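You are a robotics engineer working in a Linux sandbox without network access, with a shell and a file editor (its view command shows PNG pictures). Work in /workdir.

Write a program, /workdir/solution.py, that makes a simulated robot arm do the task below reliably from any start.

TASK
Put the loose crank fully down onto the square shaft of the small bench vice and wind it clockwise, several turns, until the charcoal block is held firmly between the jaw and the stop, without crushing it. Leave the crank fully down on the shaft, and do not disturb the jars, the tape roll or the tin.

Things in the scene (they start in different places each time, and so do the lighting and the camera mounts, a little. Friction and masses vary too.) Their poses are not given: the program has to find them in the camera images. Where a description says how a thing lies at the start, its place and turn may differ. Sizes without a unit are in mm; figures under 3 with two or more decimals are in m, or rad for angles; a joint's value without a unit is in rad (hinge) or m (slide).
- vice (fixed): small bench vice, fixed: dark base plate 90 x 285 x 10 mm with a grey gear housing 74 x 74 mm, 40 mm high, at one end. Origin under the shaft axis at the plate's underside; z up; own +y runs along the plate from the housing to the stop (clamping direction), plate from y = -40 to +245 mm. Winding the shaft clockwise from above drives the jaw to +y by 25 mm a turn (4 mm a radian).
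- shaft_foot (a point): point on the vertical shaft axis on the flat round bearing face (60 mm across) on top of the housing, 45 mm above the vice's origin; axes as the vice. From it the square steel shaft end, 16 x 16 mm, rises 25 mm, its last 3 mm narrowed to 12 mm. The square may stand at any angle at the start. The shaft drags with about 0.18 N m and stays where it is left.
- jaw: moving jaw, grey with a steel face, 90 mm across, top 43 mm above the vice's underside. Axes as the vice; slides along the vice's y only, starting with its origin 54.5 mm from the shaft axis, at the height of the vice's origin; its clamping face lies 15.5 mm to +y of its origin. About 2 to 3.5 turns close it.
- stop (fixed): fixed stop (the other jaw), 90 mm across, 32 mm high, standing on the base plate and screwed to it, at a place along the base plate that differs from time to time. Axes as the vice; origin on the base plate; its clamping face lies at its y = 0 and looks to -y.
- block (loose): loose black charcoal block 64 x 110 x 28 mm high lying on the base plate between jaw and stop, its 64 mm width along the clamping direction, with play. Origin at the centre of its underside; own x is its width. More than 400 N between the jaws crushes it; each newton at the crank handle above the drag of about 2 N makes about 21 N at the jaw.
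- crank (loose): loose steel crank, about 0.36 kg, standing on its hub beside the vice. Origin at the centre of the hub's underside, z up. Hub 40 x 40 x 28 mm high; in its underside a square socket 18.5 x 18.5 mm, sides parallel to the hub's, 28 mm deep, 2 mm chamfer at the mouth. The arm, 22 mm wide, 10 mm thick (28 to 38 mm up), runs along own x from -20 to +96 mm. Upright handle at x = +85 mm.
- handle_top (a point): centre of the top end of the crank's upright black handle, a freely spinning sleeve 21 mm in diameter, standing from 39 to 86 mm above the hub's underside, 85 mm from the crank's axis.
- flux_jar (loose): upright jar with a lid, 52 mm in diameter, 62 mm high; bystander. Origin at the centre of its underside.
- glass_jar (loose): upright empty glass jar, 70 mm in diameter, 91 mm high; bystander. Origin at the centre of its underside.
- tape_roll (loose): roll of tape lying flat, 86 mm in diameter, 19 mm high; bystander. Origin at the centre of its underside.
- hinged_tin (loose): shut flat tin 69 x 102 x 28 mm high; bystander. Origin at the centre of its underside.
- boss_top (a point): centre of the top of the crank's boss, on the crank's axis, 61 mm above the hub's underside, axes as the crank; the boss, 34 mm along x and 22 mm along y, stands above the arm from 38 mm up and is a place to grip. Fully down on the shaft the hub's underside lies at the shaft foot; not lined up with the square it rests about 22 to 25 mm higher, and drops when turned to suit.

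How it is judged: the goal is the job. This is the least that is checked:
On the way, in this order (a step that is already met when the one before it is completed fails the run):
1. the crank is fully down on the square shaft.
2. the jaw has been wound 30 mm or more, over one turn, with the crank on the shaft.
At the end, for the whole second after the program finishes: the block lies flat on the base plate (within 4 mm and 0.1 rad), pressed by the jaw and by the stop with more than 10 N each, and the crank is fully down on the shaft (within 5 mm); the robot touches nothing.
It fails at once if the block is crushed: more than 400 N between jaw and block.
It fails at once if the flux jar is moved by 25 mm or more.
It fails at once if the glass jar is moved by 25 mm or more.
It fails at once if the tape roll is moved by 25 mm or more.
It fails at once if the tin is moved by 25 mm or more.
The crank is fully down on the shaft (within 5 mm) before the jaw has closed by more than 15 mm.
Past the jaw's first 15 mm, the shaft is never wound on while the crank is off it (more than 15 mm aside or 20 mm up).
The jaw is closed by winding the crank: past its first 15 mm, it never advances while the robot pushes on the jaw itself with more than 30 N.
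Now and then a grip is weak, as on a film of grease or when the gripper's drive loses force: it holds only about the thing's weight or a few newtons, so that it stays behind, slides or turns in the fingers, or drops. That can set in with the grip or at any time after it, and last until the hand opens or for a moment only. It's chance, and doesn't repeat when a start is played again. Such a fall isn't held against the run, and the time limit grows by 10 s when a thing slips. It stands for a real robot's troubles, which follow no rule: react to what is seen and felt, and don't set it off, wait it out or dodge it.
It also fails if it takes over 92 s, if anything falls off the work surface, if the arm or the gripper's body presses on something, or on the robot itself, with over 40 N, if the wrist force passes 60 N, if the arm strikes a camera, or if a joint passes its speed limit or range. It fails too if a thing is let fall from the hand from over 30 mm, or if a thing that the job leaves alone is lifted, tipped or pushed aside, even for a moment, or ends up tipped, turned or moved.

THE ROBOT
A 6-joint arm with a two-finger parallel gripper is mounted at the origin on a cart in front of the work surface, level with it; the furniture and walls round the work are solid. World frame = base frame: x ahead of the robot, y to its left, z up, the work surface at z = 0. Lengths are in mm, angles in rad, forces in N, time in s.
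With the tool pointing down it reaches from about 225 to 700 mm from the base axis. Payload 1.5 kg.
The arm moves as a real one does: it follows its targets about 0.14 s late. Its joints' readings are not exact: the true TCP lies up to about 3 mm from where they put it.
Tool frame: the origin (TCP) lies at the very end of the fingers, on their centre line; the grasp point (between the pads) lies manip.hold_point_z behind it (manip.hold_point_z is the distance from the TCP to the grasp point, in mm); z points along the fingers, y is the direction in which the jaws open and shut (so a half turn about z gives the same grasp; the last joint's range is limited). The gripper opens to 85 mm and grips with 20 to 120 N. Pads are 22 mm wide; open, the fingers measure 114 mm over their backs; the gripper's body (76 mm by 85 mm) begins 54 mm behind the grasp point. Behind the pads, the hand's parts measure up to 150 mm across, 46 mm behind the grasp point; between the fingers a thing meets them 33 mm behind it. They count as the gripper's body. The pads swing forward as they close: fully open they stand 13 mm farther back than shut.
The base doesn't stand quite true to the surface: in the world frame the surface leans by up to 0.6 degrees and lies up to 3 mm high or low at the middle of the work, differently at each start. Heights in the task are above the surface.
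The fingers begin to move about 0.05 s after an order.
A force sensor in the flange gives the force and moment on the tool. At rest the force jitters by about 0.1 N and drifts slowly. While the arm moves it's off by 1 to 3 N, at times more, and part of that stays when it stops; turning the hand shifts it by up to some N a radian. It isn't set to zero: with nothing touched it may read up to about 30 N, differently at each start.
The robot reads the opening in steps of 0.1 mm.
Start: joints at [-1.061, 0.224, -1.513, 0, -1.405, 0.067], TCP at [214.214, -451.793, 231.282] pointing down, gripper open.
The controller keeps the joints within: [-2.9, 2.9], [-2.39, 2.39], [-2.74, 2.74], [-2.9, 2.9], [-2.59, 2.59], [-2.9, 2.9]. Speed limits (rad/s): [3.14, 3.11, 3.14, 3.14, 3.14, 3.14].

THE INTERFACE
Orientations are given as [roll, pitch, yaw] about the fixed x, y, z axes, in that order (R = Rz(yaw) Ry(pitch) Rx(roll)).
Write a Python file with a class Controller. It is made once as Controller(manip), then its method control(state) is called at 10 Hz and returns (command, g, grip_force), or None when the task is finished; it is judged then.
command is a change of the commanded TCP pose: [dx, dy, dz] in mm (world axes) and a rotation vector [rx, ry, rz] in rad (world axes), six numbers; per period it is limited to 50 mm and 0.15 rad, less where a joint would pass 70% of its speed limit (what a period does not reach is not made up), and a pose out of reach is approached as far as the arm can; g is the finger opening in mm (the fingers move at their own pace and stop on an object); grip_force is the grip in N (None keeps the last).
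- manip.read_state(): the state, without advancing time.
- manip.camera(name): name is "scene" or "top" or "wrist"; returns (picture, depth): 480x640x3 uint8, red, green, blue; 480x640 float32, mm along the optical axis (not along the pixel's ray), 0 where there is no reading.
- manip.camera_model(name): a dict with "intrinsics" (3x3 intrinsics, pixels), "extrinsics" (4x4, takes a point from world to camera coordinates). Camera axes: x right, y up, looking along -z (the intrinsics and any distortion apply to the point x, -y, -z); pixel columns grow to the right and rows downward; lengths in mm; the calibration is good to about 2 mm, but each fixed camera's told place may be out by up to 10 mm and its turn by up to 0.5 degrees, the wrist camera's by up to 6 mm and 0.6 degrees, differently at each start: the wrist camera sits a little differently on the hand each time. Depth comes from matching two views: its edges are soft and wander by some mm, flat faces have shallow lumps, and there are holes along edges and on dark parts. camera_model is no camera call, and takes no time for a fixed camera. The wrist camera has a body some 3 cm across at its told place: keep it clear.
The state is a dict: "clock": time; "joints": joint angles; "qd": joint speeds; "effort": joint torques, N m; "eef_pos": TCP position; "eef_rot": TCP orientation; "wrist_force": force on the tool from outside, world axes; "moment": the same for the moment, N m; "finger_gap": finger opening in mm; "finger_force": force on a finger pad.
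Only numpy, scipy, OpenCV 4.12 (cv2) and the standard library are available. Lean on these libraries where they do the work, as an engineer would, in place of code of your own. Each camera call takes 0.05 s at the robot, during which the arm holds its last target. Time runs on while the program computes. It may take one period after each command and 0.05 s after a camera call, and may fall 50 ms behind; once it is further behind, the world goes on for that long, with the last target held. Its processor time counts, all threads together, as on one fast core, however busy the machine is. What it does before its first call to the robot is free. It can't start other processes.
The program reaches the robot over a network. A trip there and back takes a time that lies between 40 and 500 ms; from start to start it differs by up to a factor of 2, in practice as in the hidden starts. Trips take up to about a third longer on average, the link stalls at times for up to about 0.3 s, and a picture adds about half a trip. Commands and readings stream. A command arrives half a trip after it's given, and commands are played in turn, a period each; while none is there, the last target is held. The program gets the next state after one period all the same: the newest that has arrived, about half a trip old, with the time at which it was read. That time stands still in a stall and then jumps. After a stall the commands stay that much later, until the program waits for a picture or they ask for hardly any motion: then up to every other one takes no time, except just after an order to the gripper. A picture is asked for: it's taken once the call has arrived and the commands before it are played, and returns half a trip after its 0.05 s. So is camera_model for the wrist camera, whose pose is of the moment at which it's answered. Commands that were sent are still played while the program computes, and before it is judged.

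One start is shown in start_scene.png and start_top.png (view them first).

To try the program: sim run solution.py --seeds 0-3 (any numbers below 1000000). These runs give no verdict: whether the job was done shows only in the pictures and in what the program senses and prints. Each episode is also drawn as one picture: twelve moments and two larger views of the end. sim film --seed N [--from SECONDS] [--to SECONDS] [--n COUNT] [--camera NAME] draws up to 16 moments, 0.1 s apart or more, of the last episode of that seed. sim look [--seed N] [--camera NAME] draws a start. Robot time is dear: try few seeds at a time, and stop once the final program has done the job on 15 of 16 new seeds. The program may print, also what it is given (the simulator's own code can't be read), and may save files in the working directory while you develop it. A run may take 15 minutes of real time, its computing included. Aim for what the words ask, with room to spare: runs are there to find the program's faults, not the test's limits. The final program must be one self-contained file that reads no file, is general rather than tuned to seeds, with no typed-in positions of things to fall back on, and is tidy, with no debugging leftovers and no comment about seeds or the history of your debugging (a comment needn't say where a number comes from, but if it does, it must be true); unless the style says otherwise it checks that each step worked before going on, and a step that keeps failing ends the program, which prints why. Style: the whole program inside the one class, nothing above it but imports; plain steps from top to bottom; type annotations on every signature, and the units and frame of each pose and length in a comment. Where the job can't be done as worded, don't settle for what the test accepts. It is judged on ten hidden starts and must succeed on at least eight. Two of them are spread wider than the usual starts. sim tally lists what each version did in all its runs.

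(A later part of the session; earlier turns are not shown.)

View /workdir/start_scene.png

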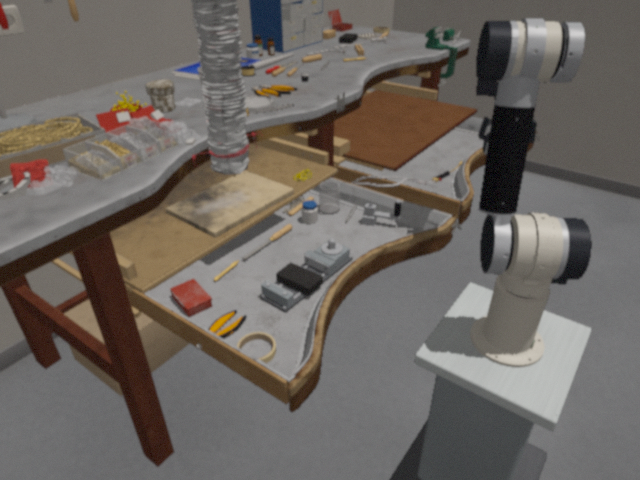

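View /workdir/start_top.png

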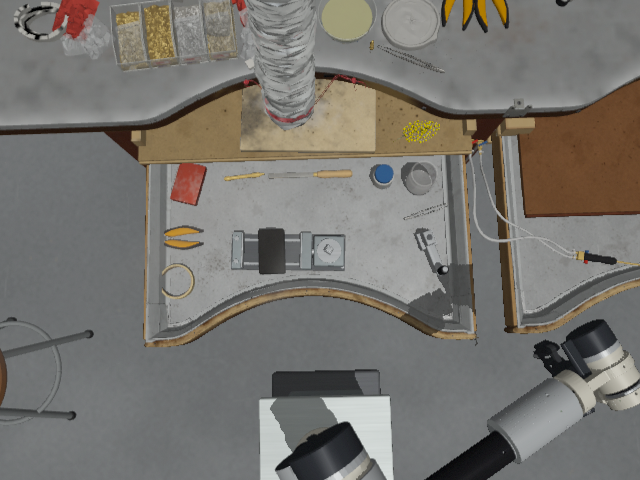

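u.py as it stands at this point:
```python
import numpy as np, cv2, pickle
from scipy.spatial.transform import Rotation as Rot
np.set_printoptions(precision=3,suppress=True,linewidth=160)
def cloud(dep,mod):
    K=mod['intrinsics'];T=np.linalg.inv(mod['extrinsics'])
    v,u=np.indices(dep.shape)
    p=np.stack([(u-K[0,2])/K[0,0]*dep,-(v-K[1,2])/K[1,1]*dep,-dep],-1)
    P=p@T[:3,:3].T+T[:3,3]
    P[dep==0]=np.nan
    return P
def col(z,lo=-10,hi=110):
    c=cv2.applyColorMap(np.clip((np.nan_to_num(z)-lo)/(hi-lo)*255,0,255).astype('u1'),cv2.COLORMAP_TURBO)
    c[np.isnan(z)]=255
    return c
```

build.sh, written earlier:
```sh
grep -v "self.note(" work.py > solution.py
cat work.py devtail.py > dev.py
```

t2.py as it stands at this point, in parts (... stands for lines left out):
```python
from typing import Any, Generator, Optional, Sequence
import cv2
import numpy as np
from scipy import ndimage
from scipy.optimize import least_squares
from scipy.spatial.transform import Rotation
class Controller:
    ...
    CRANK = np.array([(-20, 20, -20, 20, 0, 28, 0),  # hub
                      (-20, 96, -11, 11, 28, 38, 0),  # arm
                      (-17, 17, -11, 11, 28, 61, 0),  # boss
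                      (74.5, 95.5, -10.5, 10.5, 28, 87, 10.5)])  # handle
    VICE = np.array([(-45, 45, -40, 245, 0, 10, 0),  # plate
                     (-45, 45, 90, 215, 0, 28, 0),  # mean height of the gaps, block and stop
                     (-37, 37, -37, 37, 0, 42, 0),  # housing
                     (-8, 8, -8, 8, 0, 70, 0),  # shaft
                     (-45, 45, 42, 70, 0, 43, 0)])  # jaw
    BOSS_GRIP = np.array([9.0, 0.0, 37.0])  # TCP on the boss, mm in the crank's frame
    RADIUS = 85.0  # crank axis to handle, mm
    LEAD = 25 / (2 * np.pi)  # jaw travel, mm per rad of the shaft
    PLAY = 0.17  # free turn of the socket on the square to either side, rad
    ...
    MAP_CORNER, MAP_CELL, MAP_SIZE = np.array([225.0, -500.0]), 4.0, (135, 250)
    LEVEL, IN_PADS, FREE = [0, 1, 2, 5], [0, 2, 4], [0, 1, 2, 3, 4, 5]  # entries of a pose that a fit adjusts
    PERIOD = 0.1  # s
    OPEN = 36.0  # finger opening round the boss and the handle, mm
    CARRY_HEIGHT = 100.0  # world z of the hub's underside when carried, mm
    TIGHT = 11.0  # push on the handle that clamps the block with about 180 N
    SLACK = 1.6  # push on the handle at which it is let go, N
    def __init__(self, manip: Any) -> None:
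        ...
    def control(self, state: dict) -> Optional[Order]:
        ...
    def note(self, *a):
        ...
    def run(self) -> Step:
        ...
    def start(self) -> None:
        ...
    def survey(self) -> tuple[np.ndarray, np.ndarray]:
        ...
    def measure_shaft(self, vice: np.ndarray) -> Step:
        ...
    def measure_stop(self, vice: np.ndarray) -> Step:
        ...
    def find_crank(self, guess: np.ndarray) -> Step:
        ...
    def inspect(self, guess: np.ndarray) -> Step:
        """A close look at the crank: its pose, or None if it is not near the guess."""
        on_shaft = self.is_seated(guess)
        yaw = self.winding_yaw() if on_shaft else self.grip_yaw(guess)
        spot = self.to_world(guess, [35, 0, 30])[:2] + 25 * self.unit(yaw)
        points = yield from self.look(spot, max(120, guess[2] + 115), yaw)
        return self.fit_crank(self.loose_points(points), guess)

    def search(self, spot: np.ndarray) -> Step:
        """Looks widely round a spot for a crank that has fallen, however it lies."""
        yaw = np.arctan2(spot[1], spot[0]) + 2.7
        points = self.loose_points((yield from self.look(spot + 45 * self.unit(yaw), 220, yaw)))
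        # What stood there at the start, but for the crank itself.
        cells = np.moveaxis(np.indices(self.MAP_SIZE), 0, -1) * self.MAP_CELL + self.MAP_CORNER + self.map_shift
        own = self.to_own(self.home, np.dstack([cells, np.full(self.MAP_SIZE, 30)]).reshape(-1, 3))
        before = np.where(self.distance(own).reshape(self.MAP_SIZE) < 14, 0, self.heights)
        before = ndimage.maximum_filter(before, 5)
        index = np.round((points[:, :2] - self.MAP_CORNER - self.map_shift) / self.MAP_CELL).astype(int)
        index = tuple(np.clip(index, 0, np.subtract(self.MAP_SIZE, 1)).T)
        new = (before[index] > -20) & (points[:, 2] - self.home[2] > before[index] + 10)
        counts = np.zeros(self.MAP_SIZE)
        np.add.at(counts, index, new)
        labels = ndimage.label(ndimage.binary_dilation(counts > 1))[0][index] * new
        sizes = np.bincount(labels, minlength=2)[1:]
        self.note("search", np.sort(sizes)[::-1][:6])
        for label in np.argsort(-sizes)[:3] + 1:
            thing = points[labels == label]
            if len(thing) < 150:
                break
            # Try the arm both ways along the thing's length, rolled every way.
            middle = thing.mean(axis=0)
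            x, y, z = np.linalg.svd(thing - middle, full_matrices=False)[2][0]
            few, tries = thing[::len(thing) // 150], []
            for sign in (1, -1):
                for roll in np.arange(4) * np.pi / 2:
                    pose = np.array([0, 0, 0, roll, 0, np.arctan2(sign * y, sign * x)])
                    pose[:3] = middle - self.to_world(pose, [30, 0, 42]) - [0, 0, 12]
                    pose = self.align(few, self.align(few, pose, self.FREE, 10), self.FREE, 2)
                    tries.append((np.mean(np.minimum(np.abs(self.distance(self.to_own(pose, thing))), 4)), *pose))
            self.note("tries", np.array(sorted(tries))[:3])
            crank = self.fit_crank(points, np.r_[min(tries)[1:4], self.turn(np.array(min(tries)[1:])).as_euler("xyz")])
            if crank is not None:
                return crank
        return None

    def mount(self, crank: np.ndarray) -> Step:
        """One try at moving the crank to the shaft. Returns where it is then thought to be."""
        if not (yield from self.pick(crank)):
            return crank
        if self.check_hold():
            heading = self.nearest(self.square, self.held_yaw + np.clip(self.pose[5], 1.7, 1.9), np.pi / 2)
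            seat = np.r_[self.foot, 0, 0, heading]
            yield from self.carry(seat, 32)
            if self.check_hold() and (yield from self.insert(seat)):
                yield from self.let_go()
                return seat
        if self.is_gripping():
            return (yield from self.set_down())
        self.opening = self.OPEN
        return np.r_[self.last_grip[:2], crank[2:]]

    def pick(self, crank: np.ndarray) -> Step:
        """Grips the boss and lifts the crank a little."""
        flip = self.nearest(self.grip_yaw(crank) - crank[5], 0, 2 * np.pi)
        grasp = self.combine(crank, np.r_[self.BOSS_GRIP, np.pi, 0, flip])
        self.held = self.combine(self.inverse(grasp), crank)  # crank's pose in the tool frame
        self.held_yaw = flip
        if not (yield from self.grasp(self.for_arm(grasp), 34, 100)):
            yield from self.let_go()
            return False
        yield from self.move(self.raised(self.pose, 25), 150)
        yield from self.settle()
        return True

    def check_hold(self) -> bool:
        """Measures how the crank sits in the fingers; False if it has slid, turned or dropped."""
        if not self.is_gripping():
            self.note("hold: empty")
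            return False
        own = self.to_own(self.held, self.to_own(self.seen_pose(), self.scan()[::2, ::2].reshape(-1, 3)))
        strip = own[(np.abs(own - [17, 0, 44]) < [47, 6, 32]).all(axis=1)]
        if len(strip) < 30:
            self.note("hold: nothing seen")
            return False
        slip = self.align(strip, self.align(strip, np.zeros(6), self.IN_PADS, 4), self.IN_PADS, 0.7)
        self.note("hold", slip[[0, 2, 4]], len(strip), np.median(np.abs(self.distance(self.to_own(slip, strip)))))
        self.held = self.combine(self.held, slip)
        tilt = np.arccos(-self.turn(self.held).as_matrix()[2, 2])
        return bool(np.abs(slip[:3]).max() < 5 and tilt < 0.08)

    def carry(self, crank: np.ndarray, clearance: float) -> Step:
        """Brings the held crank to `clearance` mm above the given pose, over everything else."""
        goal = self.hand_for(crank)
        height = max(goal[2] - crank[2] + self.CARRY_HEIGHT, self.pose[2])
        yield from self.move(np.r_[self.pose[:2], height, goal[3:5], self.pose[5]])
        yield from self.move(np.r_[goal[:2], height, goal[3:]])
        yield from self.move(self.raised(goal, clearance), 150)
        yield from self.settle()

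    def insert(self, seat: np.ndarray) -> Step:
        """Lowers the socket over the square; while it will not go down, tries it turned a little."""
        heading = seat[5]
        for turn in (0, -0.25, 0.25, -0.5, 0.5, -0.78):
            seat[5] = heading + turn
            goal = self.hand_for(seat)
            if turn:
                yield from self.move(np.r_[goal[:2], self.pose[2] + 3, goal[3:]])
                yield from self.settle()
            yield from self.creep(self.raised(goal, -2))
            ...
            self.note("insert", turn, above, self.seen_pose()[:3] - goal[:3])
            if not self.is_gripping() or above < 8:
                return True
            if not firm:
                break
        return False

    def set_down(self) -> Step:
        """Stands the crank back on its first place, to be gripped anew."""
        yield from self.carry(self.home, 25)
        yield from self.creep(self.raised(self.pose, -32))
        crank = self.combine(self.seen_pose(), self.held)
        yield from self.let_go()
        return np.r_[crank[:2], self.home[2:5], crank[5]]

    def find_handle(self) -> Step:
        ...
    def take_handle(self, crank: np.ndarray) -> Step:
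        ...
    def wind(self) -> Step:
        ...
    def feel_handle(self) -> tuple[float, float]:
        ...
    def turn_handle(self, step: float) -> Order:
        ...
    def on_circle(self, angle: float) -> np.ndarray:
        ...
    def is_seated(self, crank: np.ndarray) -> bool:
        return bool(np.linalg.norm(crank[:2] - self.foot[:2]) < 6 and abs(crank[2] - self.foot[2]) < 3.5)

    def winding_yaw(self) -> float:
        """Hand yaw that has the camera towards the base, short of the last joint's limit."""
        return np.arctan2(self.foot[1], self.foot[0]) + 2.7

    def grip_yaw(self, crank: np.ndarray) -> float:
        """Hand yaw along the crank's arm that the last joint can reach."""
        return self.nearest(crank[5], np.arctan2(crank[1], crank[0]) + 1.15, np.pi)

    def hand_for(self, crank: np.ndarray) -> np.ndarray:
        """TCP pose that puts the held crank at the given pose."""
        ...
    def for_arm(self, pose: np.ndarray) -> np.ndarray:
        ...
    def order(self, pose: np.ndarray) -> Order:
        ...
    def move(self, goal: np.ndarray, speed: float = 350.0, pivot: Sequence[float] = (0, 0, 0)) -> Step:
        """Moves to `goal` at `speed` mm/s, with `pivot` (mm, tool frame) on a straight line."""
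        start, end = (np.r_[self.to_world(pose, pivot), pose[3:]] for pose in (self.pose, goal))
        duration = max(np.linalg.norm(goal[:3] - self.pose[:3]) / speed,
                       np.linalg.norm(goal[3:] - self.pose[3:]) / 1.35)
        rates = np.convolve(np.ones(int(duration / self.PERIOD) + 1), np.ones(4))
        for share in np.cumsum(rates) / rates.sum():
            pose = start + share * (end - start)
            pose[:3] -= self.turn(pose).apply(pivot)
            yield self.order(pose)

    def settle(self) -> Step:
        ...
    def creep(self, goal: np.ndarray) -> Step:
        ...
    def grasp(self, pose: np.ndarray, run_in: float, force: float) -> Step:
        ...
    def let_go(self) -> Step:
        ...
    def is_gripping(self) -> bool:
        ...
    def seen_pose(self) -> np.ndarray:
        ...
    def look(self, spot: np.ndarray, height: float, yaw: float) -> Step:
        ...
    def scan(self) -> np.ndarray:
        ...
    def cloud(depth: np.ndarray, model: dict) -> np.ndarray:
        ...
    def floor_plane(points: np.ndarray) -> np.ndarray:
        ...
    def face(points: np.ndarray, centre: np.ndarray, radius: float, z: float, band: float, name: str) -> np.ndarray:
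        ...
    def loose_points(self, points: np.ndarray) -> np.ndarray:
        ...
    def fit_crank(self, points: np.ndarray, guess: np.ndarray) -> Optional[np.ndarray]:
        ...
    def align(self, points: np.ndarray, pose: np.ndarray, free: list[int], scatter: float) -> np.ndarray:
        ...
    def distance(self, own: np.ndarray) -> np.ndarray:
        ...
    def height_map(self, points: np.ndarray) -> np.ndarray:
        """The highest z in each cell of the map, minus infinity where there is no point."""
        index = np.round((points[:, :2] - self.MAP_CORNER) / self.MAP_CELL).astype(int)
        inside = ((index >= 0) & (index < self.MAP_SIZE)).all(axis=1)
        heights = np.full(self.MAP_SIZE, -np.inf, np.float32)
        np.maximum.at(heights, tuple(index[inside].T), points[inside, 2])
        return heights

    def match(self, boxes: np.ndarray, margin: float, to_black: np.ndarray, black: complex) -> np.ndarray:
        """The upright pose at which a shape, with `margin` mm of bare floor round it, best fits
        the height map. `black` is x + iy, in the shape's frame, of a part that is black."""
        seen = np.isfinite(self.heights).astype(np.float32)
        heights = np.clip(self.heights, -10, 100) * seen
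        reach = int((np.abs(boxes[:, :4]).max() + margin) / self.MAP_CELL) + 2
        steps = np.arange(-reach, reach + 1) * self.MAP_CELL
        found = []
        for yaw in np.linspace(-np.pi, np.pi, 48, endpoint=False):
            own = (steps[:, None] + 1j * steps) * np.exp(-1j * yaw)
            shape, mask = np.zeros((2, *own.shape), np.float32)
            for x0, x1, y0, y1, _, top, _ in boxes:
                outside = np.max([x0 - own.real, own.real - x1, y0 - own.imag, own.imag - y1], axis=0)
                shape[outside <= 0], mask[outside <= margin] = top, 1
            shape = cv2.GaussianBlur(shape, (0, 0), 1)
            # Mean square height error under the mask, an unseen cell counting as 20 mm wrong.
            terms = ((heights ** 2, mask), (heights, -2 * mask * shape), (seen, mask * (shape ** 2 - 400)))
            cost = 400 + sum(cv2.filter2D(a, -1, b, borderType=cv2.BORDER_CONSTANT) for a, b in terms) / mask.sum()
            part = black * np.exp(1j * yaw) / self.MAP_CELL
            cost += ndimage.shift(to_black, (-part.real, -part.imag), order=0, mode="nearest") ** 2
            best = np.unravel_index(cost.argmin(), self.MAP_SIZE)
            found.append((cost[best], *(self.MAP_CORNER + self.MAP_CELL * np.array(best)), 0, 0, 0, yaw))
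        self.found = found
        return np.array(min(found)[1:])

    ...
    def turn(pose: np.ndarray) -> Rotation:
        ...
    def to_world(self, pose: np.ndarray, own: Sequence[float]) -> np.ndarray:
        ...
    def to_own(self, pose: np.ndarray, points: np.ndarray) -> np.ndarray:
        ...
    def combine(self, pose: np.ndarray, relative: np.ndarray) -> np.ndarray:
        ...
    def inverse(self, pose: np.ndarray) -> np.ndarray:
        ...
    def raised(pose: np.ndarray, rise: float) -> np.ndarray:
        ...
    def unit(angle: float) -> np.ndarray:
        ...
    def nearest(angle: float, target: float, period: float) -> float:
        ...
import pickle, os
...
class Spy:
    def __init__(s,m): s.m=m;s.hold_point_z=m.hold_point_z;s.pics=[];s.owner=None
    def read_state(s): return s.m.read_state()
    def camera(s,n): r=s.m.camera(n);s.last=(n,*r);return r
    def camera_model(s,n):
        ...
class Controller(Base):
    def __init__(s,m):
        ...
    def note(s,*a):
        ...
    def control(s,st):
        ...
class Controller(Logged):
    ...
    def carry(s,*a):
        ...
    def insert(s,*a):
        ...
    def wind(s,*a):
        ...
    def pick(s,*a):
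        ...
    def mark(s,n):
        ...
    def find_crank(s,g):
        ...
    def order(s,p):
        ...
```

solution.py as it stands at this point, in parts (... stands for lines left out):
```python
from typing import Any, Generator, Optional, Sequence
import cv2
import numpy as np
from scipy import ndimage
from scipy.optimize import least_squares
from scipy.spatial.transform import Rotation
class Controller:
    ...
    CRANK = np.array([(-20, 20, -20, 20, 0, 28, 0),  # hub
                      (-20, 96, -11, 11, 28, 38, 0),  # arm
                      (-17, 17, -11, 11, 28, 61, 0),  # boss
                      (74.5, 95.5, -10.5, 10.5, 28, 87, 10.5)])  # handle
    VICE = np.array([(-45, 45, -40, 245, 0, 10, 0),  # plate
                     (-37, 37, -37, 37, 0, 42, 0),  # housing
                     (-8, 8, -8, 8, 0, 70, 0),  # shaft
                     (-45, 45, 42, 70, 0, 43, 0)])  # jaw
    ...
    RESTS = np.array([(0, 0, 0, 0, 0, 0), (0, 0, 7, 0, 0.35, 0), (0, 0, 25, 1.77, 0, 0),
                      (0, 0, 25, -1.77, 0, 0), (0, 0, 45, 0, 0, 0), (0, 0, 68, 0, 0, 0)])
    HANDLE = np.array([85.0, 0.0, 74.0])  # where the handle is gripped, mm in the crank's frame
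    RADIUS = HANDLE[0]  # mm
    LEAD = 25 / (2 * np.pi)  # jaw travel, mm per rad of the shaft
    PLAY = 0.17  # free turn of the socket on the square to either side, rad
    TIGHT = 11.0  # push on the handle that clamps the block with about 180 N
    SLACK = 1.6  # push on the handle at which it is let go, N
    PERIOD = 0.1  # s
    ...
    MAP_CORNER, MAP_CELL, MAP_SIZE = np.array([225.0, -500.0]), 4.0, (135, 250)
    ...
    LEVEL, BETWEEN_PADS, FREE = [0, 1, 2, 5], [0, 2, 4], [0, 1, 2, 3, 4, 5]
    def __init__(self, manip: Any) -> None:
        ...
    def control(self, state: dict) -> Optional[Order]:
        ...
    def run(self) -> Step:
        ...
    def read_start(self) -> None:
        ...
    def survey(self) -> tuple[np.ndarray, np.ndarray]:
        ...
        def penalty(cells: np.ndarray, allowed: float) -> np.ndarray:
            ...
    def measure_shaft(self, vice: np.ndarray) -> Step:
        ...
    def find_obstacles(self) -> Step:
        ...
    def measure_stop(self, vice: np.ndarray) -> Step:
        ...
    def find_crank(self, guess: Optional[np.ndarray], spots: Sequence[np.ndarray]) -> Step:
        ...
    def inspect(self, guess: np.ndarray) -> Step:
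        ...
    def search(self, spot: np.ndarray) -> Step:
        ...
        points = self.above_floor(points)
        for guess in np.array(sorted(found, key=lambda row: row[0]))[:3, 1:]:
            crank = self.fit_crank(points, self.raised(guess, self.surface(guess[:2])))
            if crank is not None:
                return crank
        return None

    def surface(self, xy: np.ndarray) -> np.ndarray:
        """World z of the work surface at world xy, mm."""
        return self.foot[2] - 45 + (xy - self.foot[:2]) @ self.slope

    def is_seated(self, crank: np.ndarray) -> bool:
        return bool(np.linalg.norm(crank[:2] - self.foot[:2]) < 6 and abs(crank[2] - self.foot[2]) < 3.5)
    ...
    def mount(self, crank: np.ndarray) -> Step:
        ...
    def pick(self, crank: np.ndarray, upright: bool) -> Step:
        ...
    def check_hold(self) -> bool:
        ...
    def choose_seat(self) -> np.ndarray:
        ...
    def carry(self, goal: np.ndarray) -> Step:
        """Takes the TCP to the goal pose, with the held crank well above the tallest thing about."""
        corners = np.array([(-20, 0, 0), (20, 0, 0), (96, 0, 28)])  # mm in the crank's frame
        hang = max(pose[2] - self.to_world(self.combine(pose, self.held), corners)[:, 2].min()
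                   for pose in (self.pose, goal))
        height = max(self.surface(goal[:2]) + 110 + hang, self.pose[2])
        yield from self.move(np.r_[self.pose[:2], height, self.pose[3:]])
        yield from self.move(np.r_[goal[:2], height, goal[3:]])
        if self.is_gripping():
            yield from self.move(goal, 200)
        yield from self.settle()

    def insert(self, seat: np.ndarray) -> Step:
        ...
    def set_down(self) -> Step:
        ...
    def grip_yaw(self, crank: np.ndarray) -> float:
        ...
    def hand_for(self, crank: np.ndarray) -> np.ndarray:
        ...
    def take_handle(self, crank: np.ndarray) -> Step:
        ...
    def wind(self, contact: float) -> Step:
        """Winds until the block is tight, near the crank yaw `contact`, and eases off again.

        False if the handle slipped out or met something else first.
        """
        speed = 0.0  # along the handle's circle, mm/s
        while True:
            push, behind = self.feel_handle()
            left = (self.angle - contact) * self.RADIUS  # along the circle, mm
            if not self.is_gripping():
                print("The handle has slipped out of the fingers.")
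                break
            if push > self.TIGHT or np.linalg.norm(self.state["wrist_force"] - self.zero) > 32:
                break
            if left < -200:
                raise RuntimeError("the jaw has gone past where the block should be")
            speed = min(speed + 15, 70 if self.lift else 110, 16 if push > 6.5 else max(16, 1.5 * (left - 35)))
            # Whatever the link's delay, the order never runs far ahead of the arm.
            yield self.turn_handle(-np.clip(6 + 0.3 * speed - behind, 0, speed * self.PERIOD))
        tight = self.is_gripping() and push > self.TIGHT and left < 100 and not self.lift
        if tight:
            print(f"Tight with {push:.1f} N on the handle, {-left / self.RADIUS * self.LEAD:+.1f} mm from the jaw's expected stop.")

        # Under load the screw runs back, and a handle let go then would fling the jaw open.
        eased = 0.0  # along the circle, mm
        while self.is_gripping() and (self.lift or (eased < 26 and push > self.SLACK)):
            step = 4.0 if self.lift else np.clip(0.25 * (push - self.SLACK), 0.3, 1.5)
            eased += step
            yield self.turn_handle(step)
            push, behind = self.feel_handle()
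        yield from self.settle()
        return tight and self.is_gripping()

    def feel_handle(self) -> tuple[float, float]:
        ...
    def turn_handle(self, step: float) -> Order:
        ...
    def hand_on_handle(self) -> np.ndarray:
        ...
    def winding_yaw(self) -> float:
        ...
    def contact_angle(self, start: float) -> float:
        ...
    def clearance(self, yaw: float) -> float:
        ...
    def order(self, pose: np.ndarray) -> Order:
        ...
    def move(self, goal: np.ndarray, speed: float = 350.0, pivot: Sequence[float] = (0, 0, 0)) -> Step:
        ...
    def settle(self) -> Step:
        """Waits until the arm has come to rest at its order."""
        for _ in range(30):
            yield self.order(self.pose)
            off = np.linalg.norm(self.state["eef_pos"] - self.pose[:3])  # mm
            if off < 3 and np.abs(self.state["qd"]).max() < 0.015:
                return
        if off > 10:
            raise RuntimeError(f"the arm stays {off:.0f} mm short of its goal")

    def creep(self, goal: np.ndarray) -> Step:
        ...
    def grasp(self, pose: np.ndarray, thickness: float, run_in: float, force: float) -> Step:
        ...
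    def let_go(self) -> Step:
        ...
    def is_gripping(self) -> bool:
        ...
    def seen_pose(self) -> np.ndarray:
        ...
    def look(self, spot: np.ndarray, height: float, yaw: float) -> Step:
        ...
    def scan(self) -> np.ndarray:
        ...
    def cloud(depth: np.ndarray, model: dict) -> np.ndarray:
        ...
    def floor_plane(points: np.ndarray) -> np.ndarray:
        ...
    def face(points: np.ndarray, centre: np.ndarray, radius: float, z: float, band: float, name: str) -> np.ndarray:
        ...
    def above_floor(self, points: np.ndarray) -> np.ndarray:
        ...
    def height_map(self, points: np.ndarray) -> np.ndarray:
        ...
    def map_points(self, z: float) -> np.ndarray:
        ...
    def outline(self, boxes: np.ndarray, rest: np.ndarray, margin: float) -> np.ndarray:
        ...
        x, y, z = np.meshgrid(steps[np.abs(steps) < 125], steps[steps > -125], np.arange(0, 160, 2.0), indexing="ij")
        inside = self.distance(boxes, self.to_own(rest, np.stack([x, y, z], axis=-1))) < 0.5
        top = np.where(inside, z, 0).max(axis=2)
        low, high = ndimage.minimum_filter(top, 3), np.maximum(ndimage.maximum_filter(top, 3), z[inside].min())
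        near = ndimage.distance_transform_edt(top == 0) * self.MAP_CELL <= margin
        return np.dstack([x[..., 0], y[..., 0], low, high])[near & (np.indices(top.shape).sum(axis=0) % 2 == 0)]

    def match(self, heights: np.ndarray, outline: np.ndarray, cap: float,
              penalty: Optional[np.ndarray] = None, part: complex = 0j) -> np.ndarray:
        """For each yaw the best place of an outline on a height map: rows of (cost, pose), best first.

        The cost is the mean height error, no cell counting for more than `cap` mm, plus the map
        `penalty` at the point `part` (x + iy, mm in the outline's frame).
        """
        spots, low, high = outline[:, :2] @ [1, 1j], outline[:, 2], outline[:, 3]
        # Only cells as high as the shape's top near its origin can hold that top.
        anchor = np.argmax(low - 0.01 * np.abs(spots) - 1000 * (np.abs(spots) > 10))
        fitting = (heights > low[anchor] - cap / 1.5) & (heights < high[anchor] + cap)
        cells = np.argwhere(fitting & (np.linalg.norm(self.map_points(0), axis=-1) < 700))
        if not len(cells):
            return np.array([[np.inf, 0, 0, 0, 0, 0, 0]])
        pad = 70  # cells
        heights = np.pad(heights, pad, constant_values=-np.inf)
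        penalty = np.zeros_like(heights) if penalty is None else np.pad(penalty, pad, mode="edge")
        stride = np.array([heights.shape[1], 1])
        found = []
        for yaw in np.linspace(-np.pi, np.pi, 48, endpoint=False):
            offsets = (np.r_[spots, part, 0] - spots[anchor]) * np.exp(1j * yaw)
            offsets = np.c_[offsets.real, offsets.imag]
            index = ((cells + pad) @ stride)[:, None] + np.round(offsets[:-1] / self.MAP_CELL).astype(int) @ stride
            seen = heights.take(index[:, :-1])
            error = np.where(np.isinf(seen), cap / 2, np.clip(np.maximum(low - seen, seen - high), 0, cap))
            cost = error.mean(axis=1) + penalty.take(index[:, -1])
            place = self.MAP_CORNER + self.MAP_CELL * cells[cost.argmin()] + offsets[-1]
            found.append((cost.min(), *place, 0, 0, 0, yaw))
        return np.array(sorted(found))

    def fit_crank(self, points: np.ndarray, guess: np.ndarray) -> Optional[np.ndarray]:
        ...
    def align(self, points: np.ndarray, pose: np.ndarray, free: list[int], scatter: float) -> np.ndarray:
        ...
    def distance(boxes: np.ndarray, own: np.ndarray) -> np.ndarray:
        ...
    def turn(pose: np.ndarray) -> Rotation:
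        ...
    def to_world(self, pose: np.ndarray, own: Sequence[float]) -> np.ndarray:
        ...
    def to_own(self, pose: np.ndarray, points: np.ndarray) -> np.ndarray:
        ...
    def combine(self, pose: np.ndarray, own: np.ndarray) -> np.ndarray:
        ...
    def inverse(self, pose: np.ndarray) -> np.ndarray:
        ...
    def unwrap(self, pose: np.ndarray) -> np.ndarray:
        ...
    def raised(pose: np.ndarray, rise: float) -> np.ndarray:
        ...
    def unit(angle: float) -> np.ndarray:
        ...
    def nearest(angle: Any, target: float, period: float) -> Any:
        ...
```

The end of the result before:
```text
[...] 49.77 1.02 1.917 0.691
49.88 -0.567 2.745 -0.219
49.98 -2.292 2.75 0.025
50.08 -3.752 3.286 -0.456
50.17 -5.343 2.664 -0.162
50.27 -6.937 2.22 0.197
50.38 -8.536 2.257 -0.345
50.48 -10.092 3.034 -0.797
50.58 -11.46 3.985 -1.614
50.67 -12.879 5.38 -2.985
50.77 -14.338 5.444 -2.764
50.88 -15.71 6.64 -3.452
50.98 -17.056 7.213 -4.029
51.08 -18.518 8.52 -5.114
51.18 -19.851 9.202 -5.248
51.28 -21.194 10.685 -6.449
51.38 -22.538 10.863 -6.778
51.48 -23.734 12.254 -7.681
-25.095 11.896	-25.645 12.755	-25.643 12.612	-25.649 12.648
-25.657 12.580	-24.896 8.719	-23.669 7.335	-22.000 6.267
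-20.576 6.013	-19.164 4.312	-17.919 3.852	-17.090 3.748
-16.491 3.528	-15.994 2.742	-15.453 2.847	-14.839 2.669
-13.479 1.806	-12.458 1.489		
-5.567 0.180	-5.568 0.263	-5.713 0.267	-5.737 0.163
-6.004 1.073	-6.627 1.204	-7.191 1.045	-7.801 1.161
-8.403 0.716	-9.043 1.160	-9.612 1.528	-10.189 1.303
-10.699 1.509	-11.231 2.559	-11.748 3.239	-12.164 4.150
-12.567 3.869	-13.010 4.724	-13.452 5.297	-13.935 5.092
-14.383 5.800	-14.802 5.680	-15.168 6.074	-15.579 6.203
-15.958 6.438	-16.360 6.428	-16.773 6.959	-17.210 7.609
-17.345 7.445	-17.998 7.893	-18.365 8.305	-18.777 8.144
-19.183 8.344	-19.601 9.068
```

```bash
cd /workdir; cat > mk.sh <<'E'
(cat work.py devtail.py; echo "MODE=$1"; cat inject.py) > $2
E
cat > inject.py <<'E'

Logged=Controller
class Controller(Logged):
    # MODE: (phase, periods after the phase starts, opening, periods, stop once seated)
    def carry(s,*a):
        s.mark('carry');return (yield from super().carry(*a))
    def insert(s,*a):
        s.mark('insert');return (yield from super().insert(*a))
    def wind(s,*a):
        s.mark('wind');return (yield from super().wind(*a))
    def feel_handle(s):
        r=super().feel_handle()
        if r[0]>8: s.mark('tight')
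        return r
    def choose_seat(s):
        r=super().choose_seat()
        if MODE[0]=='square': r[5]+=MODE[1]
        if MODE[0]=='xy' and not hasattr(s,'once'): r[:2]+=MODE[1];s.once=1
        return r
    def take_handle(s,c):
        if MODE[4]: raise RuntimeError('test over: seated')
        return (yield from super().take_handle(c))
    def mark(s,n):
        if n==MODE[0] and not hasattr(s,'k'): s.k=-MODE[1]
    def order(s,p):
        c,g,f=super().order(p)
        if hasattr(s,'k'):
            s.k+=1
            if g>0 and s.k>0: s.k=1000
            if 0<s.k<=MODE[3]: g=MODE[2]
        return c,g,f
E
sh mk.sh "('carry',14,24,4,True)" t2.py; sim run t2.py --seeds 18-19 | cut -c1-170 | grep -v "^     \["; sim run t2.py --seeds 24 | cut -c1-170| grep -v "^     \["
```

```text
seed 18: ran (27.65 s, 2.82 s of it while the program computed)
  peaks (forces smoothed over 0.04 s; joint_speed as a share of its limit): {'wrist_N': 15.88, 'joint_speed': 0.47}
  printed:
    0.00 survey [601.556 -35.512   0.      0.      0.     -0.131] [ 521.    -292.       0.524  385.    -332.      -0.131]
    8.15 obstacles 0 0 0
    9.71 vice [595.354 -40.772  48.537] -0.707 travel 71.256 [-3.066  1.758 -3.537]
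    11.69 fit [ 512.386 -298.887    2.991    0.       0.       0.475] [-2.411 -1.627 -0.324  0.     0.    -0.048] 0.841 2061 449 141
    15.93 gripped 20.094 98.982 [ 0.046  0.716 16.069]
    16.73 hold [ 0.387 -0.197  0.005] 1453 0.443
    The crank has slipped out of the fingers.
    19.78 opened [ 1.348 -0.682 -0.219]
    21.58 search [[   2.625  497.    -192.       0.       0.       0.       1.309]
    21.58 fit [421.148  -3.425  26.83   -1.752  -0.03   -1.288] [-7.921 -6.381 -0.51   0.018 -0.03   0.152] 0.832 863 197 0
    23.18 search [[   2.865  681.    -152.       0.       0.       0.       2.88 ]
    23.18 fit [421.471  -3.118  26.725  -1.759  -0.005  -1.238] [-7.802 -1.048 -0.622  0.011 -0.005  0.071] 0.825 864 191 0
    25.67 search [[   3.203  389.     -92.       0.       0.       0.      -0.785]
    25.67 fit [ 658.242 -234.496   38.582   -1.787   -0.002    3.293] [  4.198 -10.427   9.407  -0.017  -0.002   0.282] 0.634 292 17 38
    25.67 fit [ 661.745 -265.969   36.823    1.73     0.009   -3.104] [  6.674 -26.242   7.62   -0.04    0.009  -0.224] 0.715 179 0 0
    Stopped: the crank is nowhere to be seen.
    key 13.3492 end 25.6667
seed 19: stopped at 47.13 s: the force at the wrist passed 60 N (47.13 s, 1.38 s of it while the program computed)
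  peaks (forces smoothed over 0.04 s; joint_speed as a share of its limit): {'wrist_N': 63.16, 'joint_speed': 0.68}
  printed:
    0.00 survey [553.556  56.488   0.      0.      0.     -0.131] [ 593.    -108.       2.88   677.    -168.       1.833]
    8.32 obstacles 0 0 0
    9.80 vice [548.379  44.107  45.742] 0.033 travel 75.720 [-0.995 -1.853 -0.742]
    12.07 fit [ 580.461 -118.835    0.242    0.       0.       2.896] [-7.362  1.545 -0.302  0.     0.     0.016] 0.835 2063 521 147
    16.50 gripped 20.094 99.148 [-2.269 -1.565 20.451]
    17.30 hold [-1.108 -0.664  0.011] 1066 0.510
    The crank has slipped out of the fingers.
    20.68 opened [-0.395 -2.731 -0.1  ]
    22.28 search [[   2.694  541.    -160.       0.       0.       0.       0.524]
    22.28 fit [524.013 -28.21   24.414   1.762   0.015  -2.014] [-0.378 -1.149 -1.049 -0.008  0.015 -0.051] 0.840 1018 109 51
    24.33 fit [524.548 -30.457  24.514   1.764   0.015  -2.023] [ 0.536 -2.247  0.1    0.002  0.    -0.009] 0.880 2206 318 91
    The crank is not down on the shaft yet.
    29.88 unsettled [-2.656 -7.442  0.364]
    34.67 unsettled [ 1.208 -7.16   1.117]
    35.27 gripped 0.510 29.066 [ 3.859  0.835 10.808]
    35.77 opened [  1.011  -2.328 -22.179]
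    41.48 unsettled [ 1.373 -3.664 -0.813]
    41.48 fit [544.757 -50.979  24.902   1.762   0.018  -2.314] [ 20.208 -20.522   0.388  -0.002   0.003  -0.291] 0.889 2346 351 162
    The crank is not down on the shaft yet.
    46.82 unsettled [ 3.022 -1.229  1.587]
seed 18 drawn, picture: /workdir/pics/film_53_18.png
seed 19 drawn, picture: /workdir/pics/film_53_19.png
2 run
seed 24: ran (53.64 s, 1.79 s of it while the program computed)
  peaks (forces smoothed over 0.04 s; joint_speed as a share of its limit): {'wrist_N': 19.98, 'joint_speed': 0.5}
  printed:
    0.00 survey [560.512 -16.556   0.      0.      0.      0.131] [ 473.    -252.      -0.393  665.    -160.       1.047]
    8.08 obstacles 0 0 0
    9.54 vice [567.814 -30.4    45.05 ] -0.373 travel 64.501 [ 4.723 -4.477 -0.05 ]
    11.99 fit [ 474.168 -263.867   -2.051    0.       0.      -0.338] [-6.134  1.976 -0.417  0.     0.     0.055] 0.838 1843 411 131
    16.31 gripped 20.196 99.885 [-1.826 -0.385 18.203]
    17.11 hold [-0.352 -0.538  0.011] 1385 0.470
    The crank has slipped out of the fingers.
    20.27 opened [ 4.325 -0.686  0.29 ]
    22.17 search [[   2.628  677.    -160.       0.       0.       0.      -2.618]
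    22.17 fit [478.828 -84.811  23.693  -1.759   0.015  -1.846] [ 1.556  5.118 -0.585  0.011  0.015 -0.014] 0.837 942 124 54
    24.32 fit [479.314 -84.198  23.409  -1.764   0.012  -1.841] [ 0.485  0.613 -0.284 -0.004 -0.003  0.005] 0.906 2186 297 129
    The crank is not down on the shaft yet.
    The fingers met something on the way to the grip.
    28.04 opened [ 7.552 -8.043 15.243]
    31.24 fit [478.923 -84.106  23.609  -1.763   0.014  -1.835] [-0.391  0.093  0.2    0.001  0.002  0.006] 0.900 2166 324 112
    The crank is not down on the shaft yet.
    The fingers met something on the way to the grip.
    34.86 opened [ 6.708 -6.29  13.374]
    38.06 fit [479.181 -83.649  23.449  -1.76    0.013  -1.846] [ 0.258  0.457 -0.16   0.003 -0.001 -0.011] 0.907 2206 305 131
    The crank is not down on the shaft yet.
    The fingers met something on the way to the grip.
    41.68 opened [ 6.534 -5.3   11.133]
    44.98 fit [479.119 -83.607  23.533  -1.758   0.016  -1.84 ] [-0.062  0.042  0.084  0.001  0.004  0.006] 0.904 2167 323 130
    The crank is not down on the shaft yet.
    The fingers met something on the way to the grip.
    48.70 opened [ 6.712 -6.742 13.182]
    52.00 fit [479.242 -84.193  23.508  -1.762   0.014  -1.84 ] [ 0.123 -0.587 -0.026 -0.004 -0.002 -0.   ] 0.912 2221 303 136
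    The crank is not down on the shaft yet.
    Stopped: the crank could not be put on the shaft.
    key 12.3861 end 52.0
seed 24 drawn, picture: /workdir/pics/film_54_24.png
1 run
```

```bash
cd /workdir; python3 -c "
from u import *
rows=[]
for k,ii in (('13.3492',(7,8)),('12.3861',(7,8))):
    d=pickle.load(open(f'data/r_{k}.pkl','rb'));print(len(d['pics']))
    rows.append(np.hstack([d['pics'][i][0][...,::-1] for i in ii]))
cv2.imwrite('m.png',np.vstack(rows))
"; awk '$1>24 && $1<28.1' data/r_12.3861.txt; sim film --seed 19 --from 25 --to 36 --n 8 --camera top
```

View /workdir/m.png

View /workdir/pics/film_53_19.png

```text
10
13
24.32 fit [479.314 -84.198  23.409  -1.764   0.012  -1.841] [ 0.485  0.613 -0.284 -0.004 -0.003  0.005] 0.906 2186 297 129
27.14   c 34.000 1.193 [0. 0. 0.]
27.24   c 31.500 3.691 [0.284 0.016 0.34 ]
27.34   c 30.191 3.307 [-0.253  0.004  0.519]
27.44   c 28.499 2.192 [-0.666  0.218  0.115]
27.54   c 25.999 2.365 [-0.157 -0.233  0.703]
27.64   c 23.499 2.169 [ 2.481 -1.787  5.67 ]
27.74   c 20.999 4.247 [ 5.23  -3.288 11.603]
28.04 opened [ 7.552 -8.043 15.243]
picture: /workdir/pics/part_1_19.png
```

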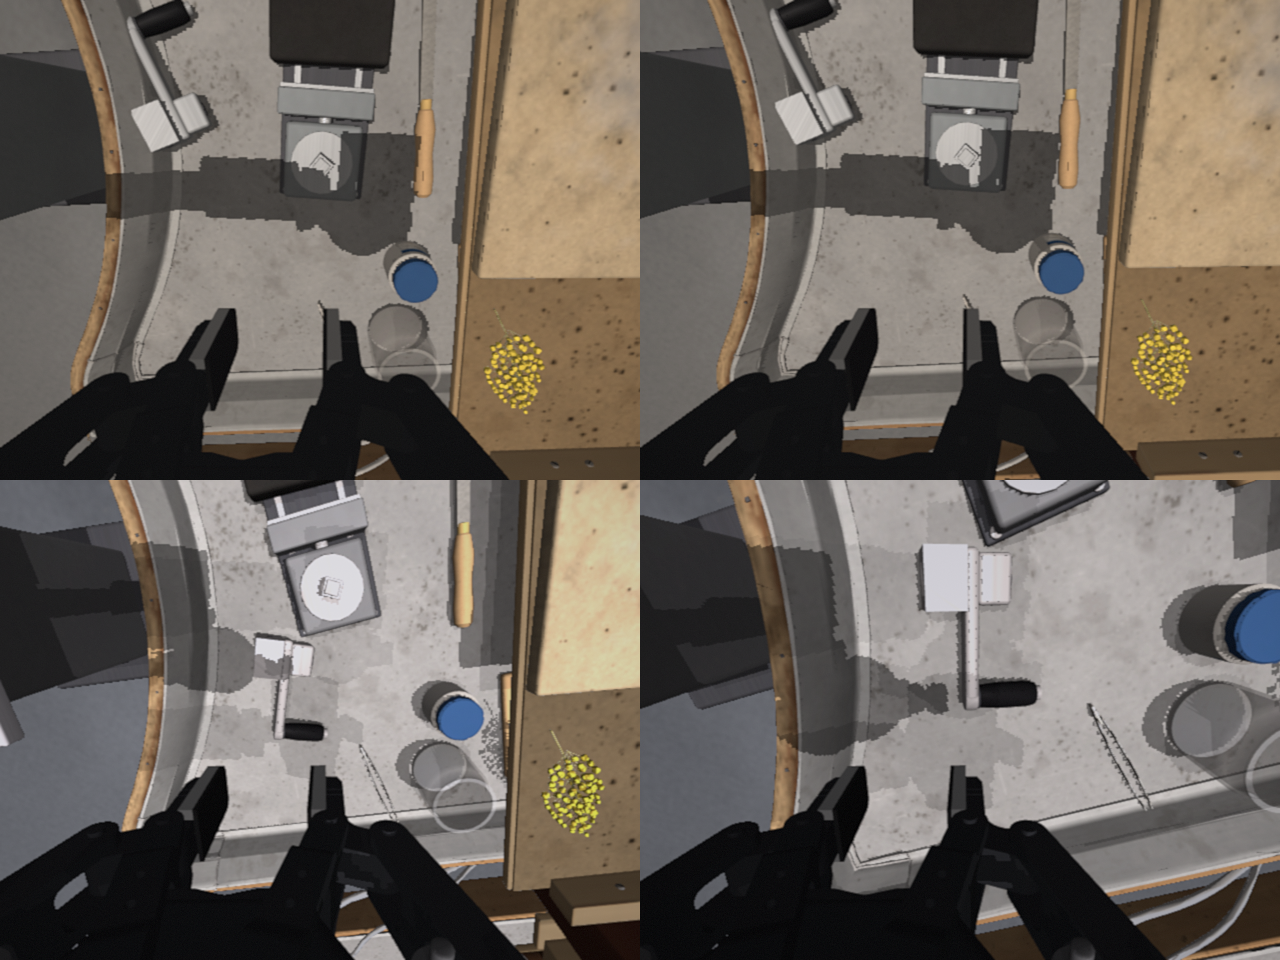

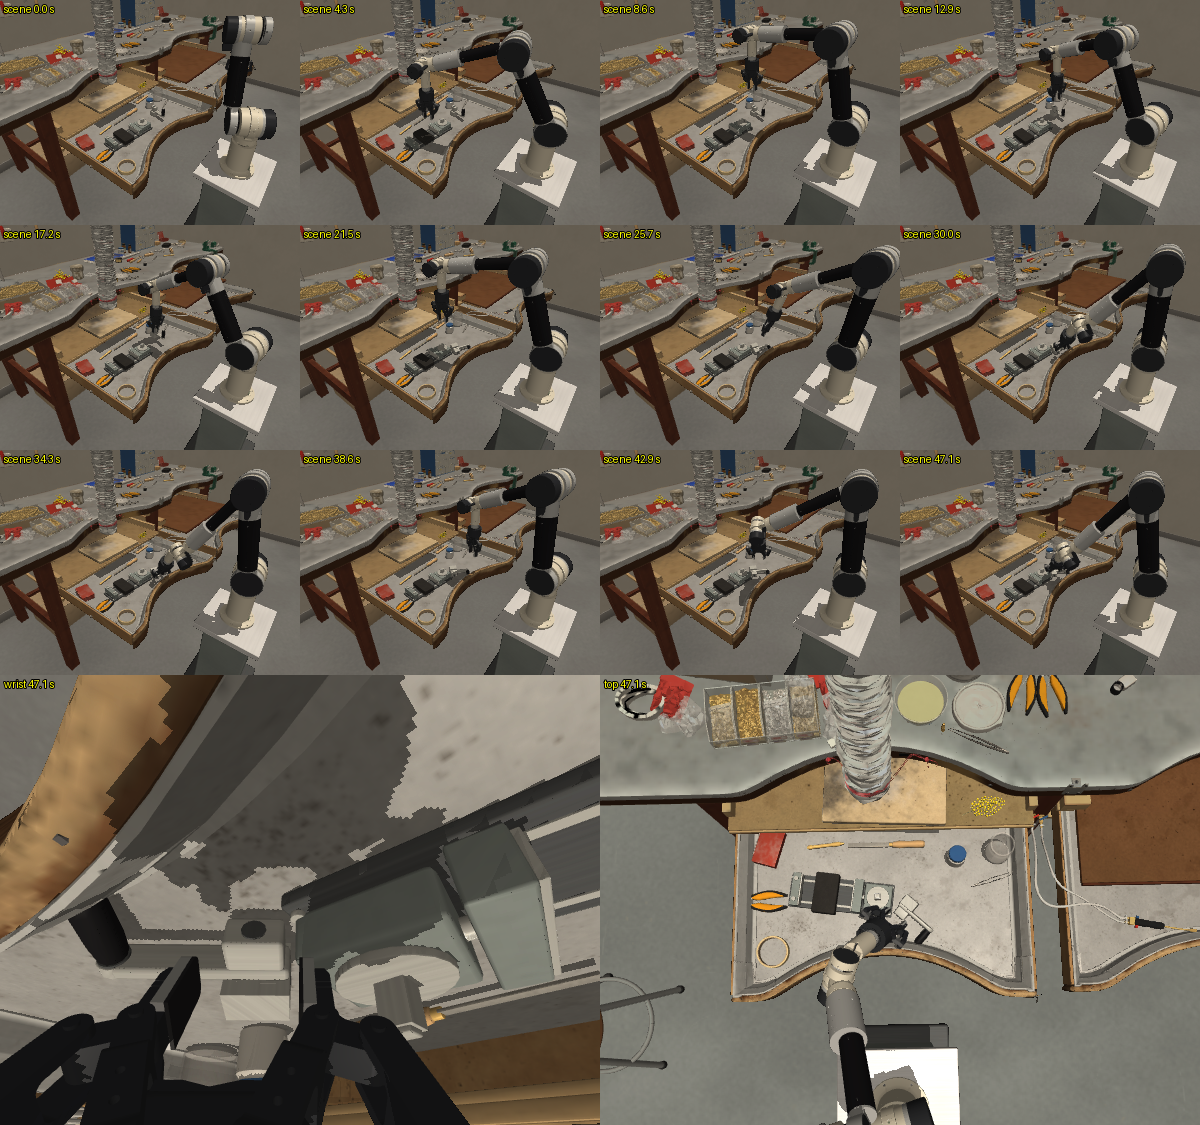

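```bash
cd /workdir; python3 - <<'E'
s=open('work.py').read()
def cut(a,b,new):
    global s
    i=s.index(a);j=s.index(b,i);s=s[:i]+new+s[j:]
cut("    def search(","    def surface(",'''    def search(self, spot: np.ndarray) -> Step:
        """A wide look round an xy spot: the resting pose of the crank that best fits what is seen."""
        yaw = np.arctan2(spot[1], spot[0]) + 2.7
        points = yield from self.look(spot + 65 * self.unit(yaw), 300, yaw)
        cells = self.map_points(0)[..., :2]
        heights = self.height_map(points[points[..., 2] < 180]) - self.surface(cells)
        off_shaft = 8.0 * (np.linalg.norm(cells - self.foot[:2], axis=-1) > 10)
        found = np.array([self.match(heights, outline, 8, off_shaft * (rest[2] >= 45), 0)[0] + np.r_[0, rest]
                          for outline, rest in zip(self.crank_outlines, self.RESTS)])
        self.note("search", found[:, 0], found[found[:, 0].argmin()])
        best = found[found[:, 0].argmin()]
        return self.raised(best[1:], self.surface(best[1:3])) if best[0] < 4 else None

''')
s=s.replace('''the resting pose of the crank that best fits what is seen."""''','''the crank's likeliest resting pose there, or None."""''')
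cut("    def match(","        spots, low",'''    def match(self, heights: np.ndarray, outline: np.ndarray, cap: float,
              penalty: np.ndarray, part: complex) -> np.ndarray:
        """For each yaw the best place of an outline on a height map: rows of (cost, pose), best first.

        The cost is the mean height error, no cell counting for more than `cap` mm, plus the map
        `penalty` at the point `part` (x + iy, mm in the outline's frame).
        """
''')
s=s.replace('''np.zeros_like(heights) if penalty is None else np.pad(penalty''','np.pad(penalty')
cut("    def mount(","    def check_hold(",'''    def mount(self, crank: np.ndarray) -> Step:
        """One try at moving the crank onto the shaft. Returns its likely pose, or None if it fell."""
        if self.turn(crank).as_matrix()[2, 2] < 0.75:
            return (yield from self.stand_up(crank))
        # Grip across the boss, towards the centre of mass.
        grasp = self.combine(crank, np.array([9, 0, 37, np.pi, 0, self.grip_yaw(crank) - crank[5]]))
        if not (yield from self.pick(crank, grasp, 22, 34)):
            return crank
        yield from self.settle()
        if self.check_hold():
            seat = self.choose_seat()
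            yield from self.carry(self.raised(self.hand_for(seat), 32))
            if self.check_hold() and (yield from self.insert(seat)):
                yield from self.let_go()
                return seat
        if self.is_gripping():
            print("Standing the crank on the surface for a new grip.")
            goal = self.at_bare_spot(np.zeros(6), np.clip(self.pose[5], -2, 2))
            yield from self.carry(self.raised(goal, 25))
            return (yield from self.set_down(goal, np.zeros(6)))
        print("The crank has slipped out of the fingers.")
        yield from self.let_go()
        return None

    def stand_up(self, crank: np.ndarray) -> Step:
        """Rights a crank that lies on its side. Returns its likely pose, or None if it fell."""
        print("The crank lies on its side: standing it up.")
        side = np.sign(self.turn(crank).as_matrix()[2, 1])
        lying = self.RESTS[2 if side > 0 else 3]
        # Lift it out by the arm, and lay it on a bare spot with the arm in line with the base.
        grasp = self.combine(crank, np.array([47, -5 * side, 33, side * np.pi / 2, 0, 0]))
        grasp = self.combine(grasp, np.array([0, 0, 0, 0, 0, self.grip_yaw(crank) - crank[5]]))
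        if not (yield from self.pick(crank, grasp, 10, 36)):
            return crank
        goal = self.at_bare_spot(lying, np.arctan2(self.pose[1], self.pose[0]))
        yield from self.carry(self.raised(goal, 12))
        crank = yield from self.set_down(goal, lying)
        if crank is None:
            return None
        # Grip the boss lengthwise with the hand leaning one way, and lean the hand over the other way.
        grasp = np.r_[self.to_world(crank, [0, -3 * side, 53]), np.pi, 0.55, crank[5] - side * np.pi / 2]
        if not (yield from self.pick(crank, grasp, 34, 28)):
            return crank
        goal = self.hand_for(np.r_[self.pose[:2], self.surface(self.pose[:2]), 0, 0, crank[5]])
        goal[4] = -1.0  # any lower would foul the hand; the crank rocks the rest of the way
        yield from self.move(self.raised(goal, 20))
        yield from self.settle()
        return (yield from self.set_down(goal, np.zeros(6)))

    def pick(self, crank: np.ndarray, grasp: np.ndarray, thickness: float, run_in: float) -> Step:
        """Grips the crank at the TCP pose `grasp` and lifts it a little. False if there is no grip."""
        self.held = self.combine(self.inverse(grasp), crank)
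        if not (yield from self.grasp(self.unwrap(grasp), thickness, run_in, 100)):
            yield from self.let_go()
            return False
        yield from self.move(self.raised(self.pose, 25), 150)
        return True

''')
cut("    def set_down(","    def grip_yaw(",'''    def at_bare_spot(self, rest: np.ndarray, yaw: float) -> np.ndarray:
        """The TCP pose, of this world yaw, that has the held crank resting on a roomy spot nearby."""
        cells = self.map_points(0)[..., :2]
        room = np.minimum(ndimage.distance_transform_edt(self.bare) * self.MAP_CELL, 100)  # mm
        room -= 0.05 * np.linalg.norm(cells - self.pose[:2], axis=-1)
        room[np.linalg.norm(cells, axis=-1) > 600] = -np.inf
        spot = cells[np.unravel_index(room.argmax(), self.MAP_SIZE)]
        goal = np.r_[self.hand_for(rest)[:5], yaw]
        goal[:2] += spot - self.to_world(self.combine(goal, self.held), [38, 0, 40])[:2]
        self.note("bare spot", spot, room.max(), goal)
        return self.raised(goal, self.surface(spot))

    def set_down(self, goal: np.ndarray, rest: np.ndarray) -> Step:
        """Lowers the crank to the surface, met at about the TCP pose `goal`, and lets it go.

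        Returns the pose it should then have, resting as `rest`, or None if it had dropped before.
        """
        crank = None
        if self.is_gripping():
            yield from self.creep(self.raised(goal, -6))
            x, y, _, _, _, yaw = self.combine(self.seen_pose(), self.held)
            crank = rest + [x, y, self.surface(np.array([x, y])), 0, 0, yaw]
        yield from self.let_go()
        return crank

''')
s=s.replace('''        corners = np.array([(-20, 0, 0), (20, 0, 0), (96, 0, 28)])  # mm in the crank's frame
''','''        corners = np.array([(-20, 20, 0), (20, -20, 0), (96, 0, 28), (85, 0, 87)])  # mm in the crank's frame
''')
s=s.replace('''                       np.linalg.norm(goal[3:] - self.pose[3:]) / 1.35)''','''                       np.linalg.norm((goal[3:] - self.pose[3:]) / [0.9, 0.9, 1.35]))  # rad/s''')
s=s.replace("if off > 10:","if off > 5:")
s=s.replace("70 if self.lift else 110","70 if self.lift else 125")
open('work.py','w').write(s)
E
sh build.sh; sh mk.sh "('carry',14,24,4,True)" t2.py; sim run t2.py --seeds 19 | cut -c1-170; sim run t2.py --seeds 24 | cut -c1-170
```

```text
seed 19: ran (66.48 s, 2.31 s of it while the program computed)
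  peaks (forces smoothed over 0.04 s; joint_speed as a share of its limit): {'wrist_N': 22.82, 'joint_speed': 0.63}
  printed:
    0.00 survey [553.556  56.488   0.      0.      0.     -0.131] [ 593.    -108.       2.88   677.    -168.       1.833]
    8.31 obstacles 0 0 0
    9.78 vice [548.404  44.12   45.735] -0.006 travel 75.825 [-0.922 -2.01  -0.735]
    12.06 fit [ 580.867 -118.914    0.191    0.       0.       2.907] [-6.98   1.454 -0.362  0.     0.     0.027] 0.820 2061 519 136
    16.58 gripped 20.094 99.165 [-1.929 -1.585 19.556]
    17.38 hold [-0.814 -0.5    0.011] 1067 0.476
    The crank has slipped out of the fingers.
    20.77 opened [ 0.157 -2.832 -0.252]
    23.07 search [ 2.78   3.056  1.496  2.239 10.491 10.849] [  1.496 523.928 -36.     25.      1.77    0.     -2.094]
    26.78 fit [527.795 -33.85   24.811   1.766   0.015  -2.09 ] [ 3.867  2.15  -0.634 -0.004  0.015  0.004] 0.890 2230 313 76
    The crank is not down on the shaft yet.
    The crank lies on its side: standing it up.
    31.63 gripped 7.344 101.259 [-0.411  0.757  8.496]
    32.13 bare spot [ 533. -100.] 96.539 [ 523.107 -106.691   13.569    2.942    0.      -0.123]
    36.63 opened [ 0.9    1.079 -0.189]
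    42.23 gripped 31.212 100.228 [-0.625  1.307  6.147]
    47.23 opened [ 0.094 -0.737 -1.537]
    50.83 fit [ 574.32  -103.035   -0.104    0.       0.       2.959] [ 0.456  1.595 -0.627  0.     0.    -0.061] 0.833 2094 570 141
    The crank is not down on the shaft yet.
    55.37 gripped 20.196 99.331 [-1.555  1.697 19.165]
    56.17 hold [-0.263 -0.182  0.01 ] 1061 0.488
    59.34 hold [-0.03 -0.33  0.  ] 1070 0.479
    62.01 hold [-0.172  0.085  0.005] 1075 0.464
    62.01 insert 0 0.279 [ 0.477 -0.376  0.184]
    62.48 opened [-1.041 -2.639 -0.162]
    64.88 fit [548.624  44.05   45.519   0.      0.     -1.556] [ 0.221 -0.07  -0.216  0.     0.     0.021] 0.874 2296 604 179
    Stopped: test over: seated.
    key 5.5085 end 64.8833
seed 19 drawn, picture: /workdir/pics/film_55_19.png
1 run
seed 24: ran (40.7 s, 2.06 s of it while the program computed)
  peaks (forces smoothed over 0.04 s; joint_speed as a share of its limit): {'wrist_N': 20.14, 'joint_speed': 0.48}
  printed:
    0.00 survey [560.512 -16.556   0.      0.      0.      0.131] [ 473.    -252.      -0.393  665.    -160.       1.047]
    8.03 obstacles 0 0 0
    9.48 vice [567.886 -30.142  45.038] -0.367 travel 64.175 [ 4.711 -4.542 -0.038]
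    11.94 fit [ 474.631 -263.08    -2.092    0.       0.      -0.356] [-5.742  2.506 -0.259  0.     0.     0.037] 0.836 1901 433 115
    16.17 gripped 20.196 99.304 [-1.472  2.2   20.127]
    16.97 hold [-0.619 -0.713  0.004] 1403 0.440
    The crank has slipped out of the fingers.
    20.12 opened [ 4.143 -0.94  -0.07 ]
    22.73 search [ 2.456  1.401  2.499  2.246 10.191  9.986] [  1.401 487.071 -80.273   7.      0.      0.35   -1.833]
    25.81 fit [489.243 -76.492   5.566  -0.008   0.367  -1.877] [ 2.173  3.781 -0.754 -0.008  0.017 -0.045] 0.862 2201 576 167
    The crank is not down on the shaft yet.
    30.44 gripped 20.094 99.092 [ 0.369 -2.11   9.183]
    31.24 hold [-0.985 -0.801 -0.004] 1033 0.459
    33.60 hold [-0.113 -0.547  0.001] 1027 0.411
    36.16 hold [-0.045  0.213  0.002] 1038 0.391
    36.16 insert 0 0.317 [ 0.603 -0.132  0.081]
    36.62 opened [0.306 0.458 0.433]
    39.12 fit [567.941 -30.079  44.652   0.      0.     -1.922] [ 0.055  0.063 -0.386  0.     0.     0.016] 0.878 2246 598 170
    Stopped: test over: seated.
    key 12.3861 end 39.1167
seed 24 drawn, picture: /workdir/pics/film_56_24.png
1 run
```

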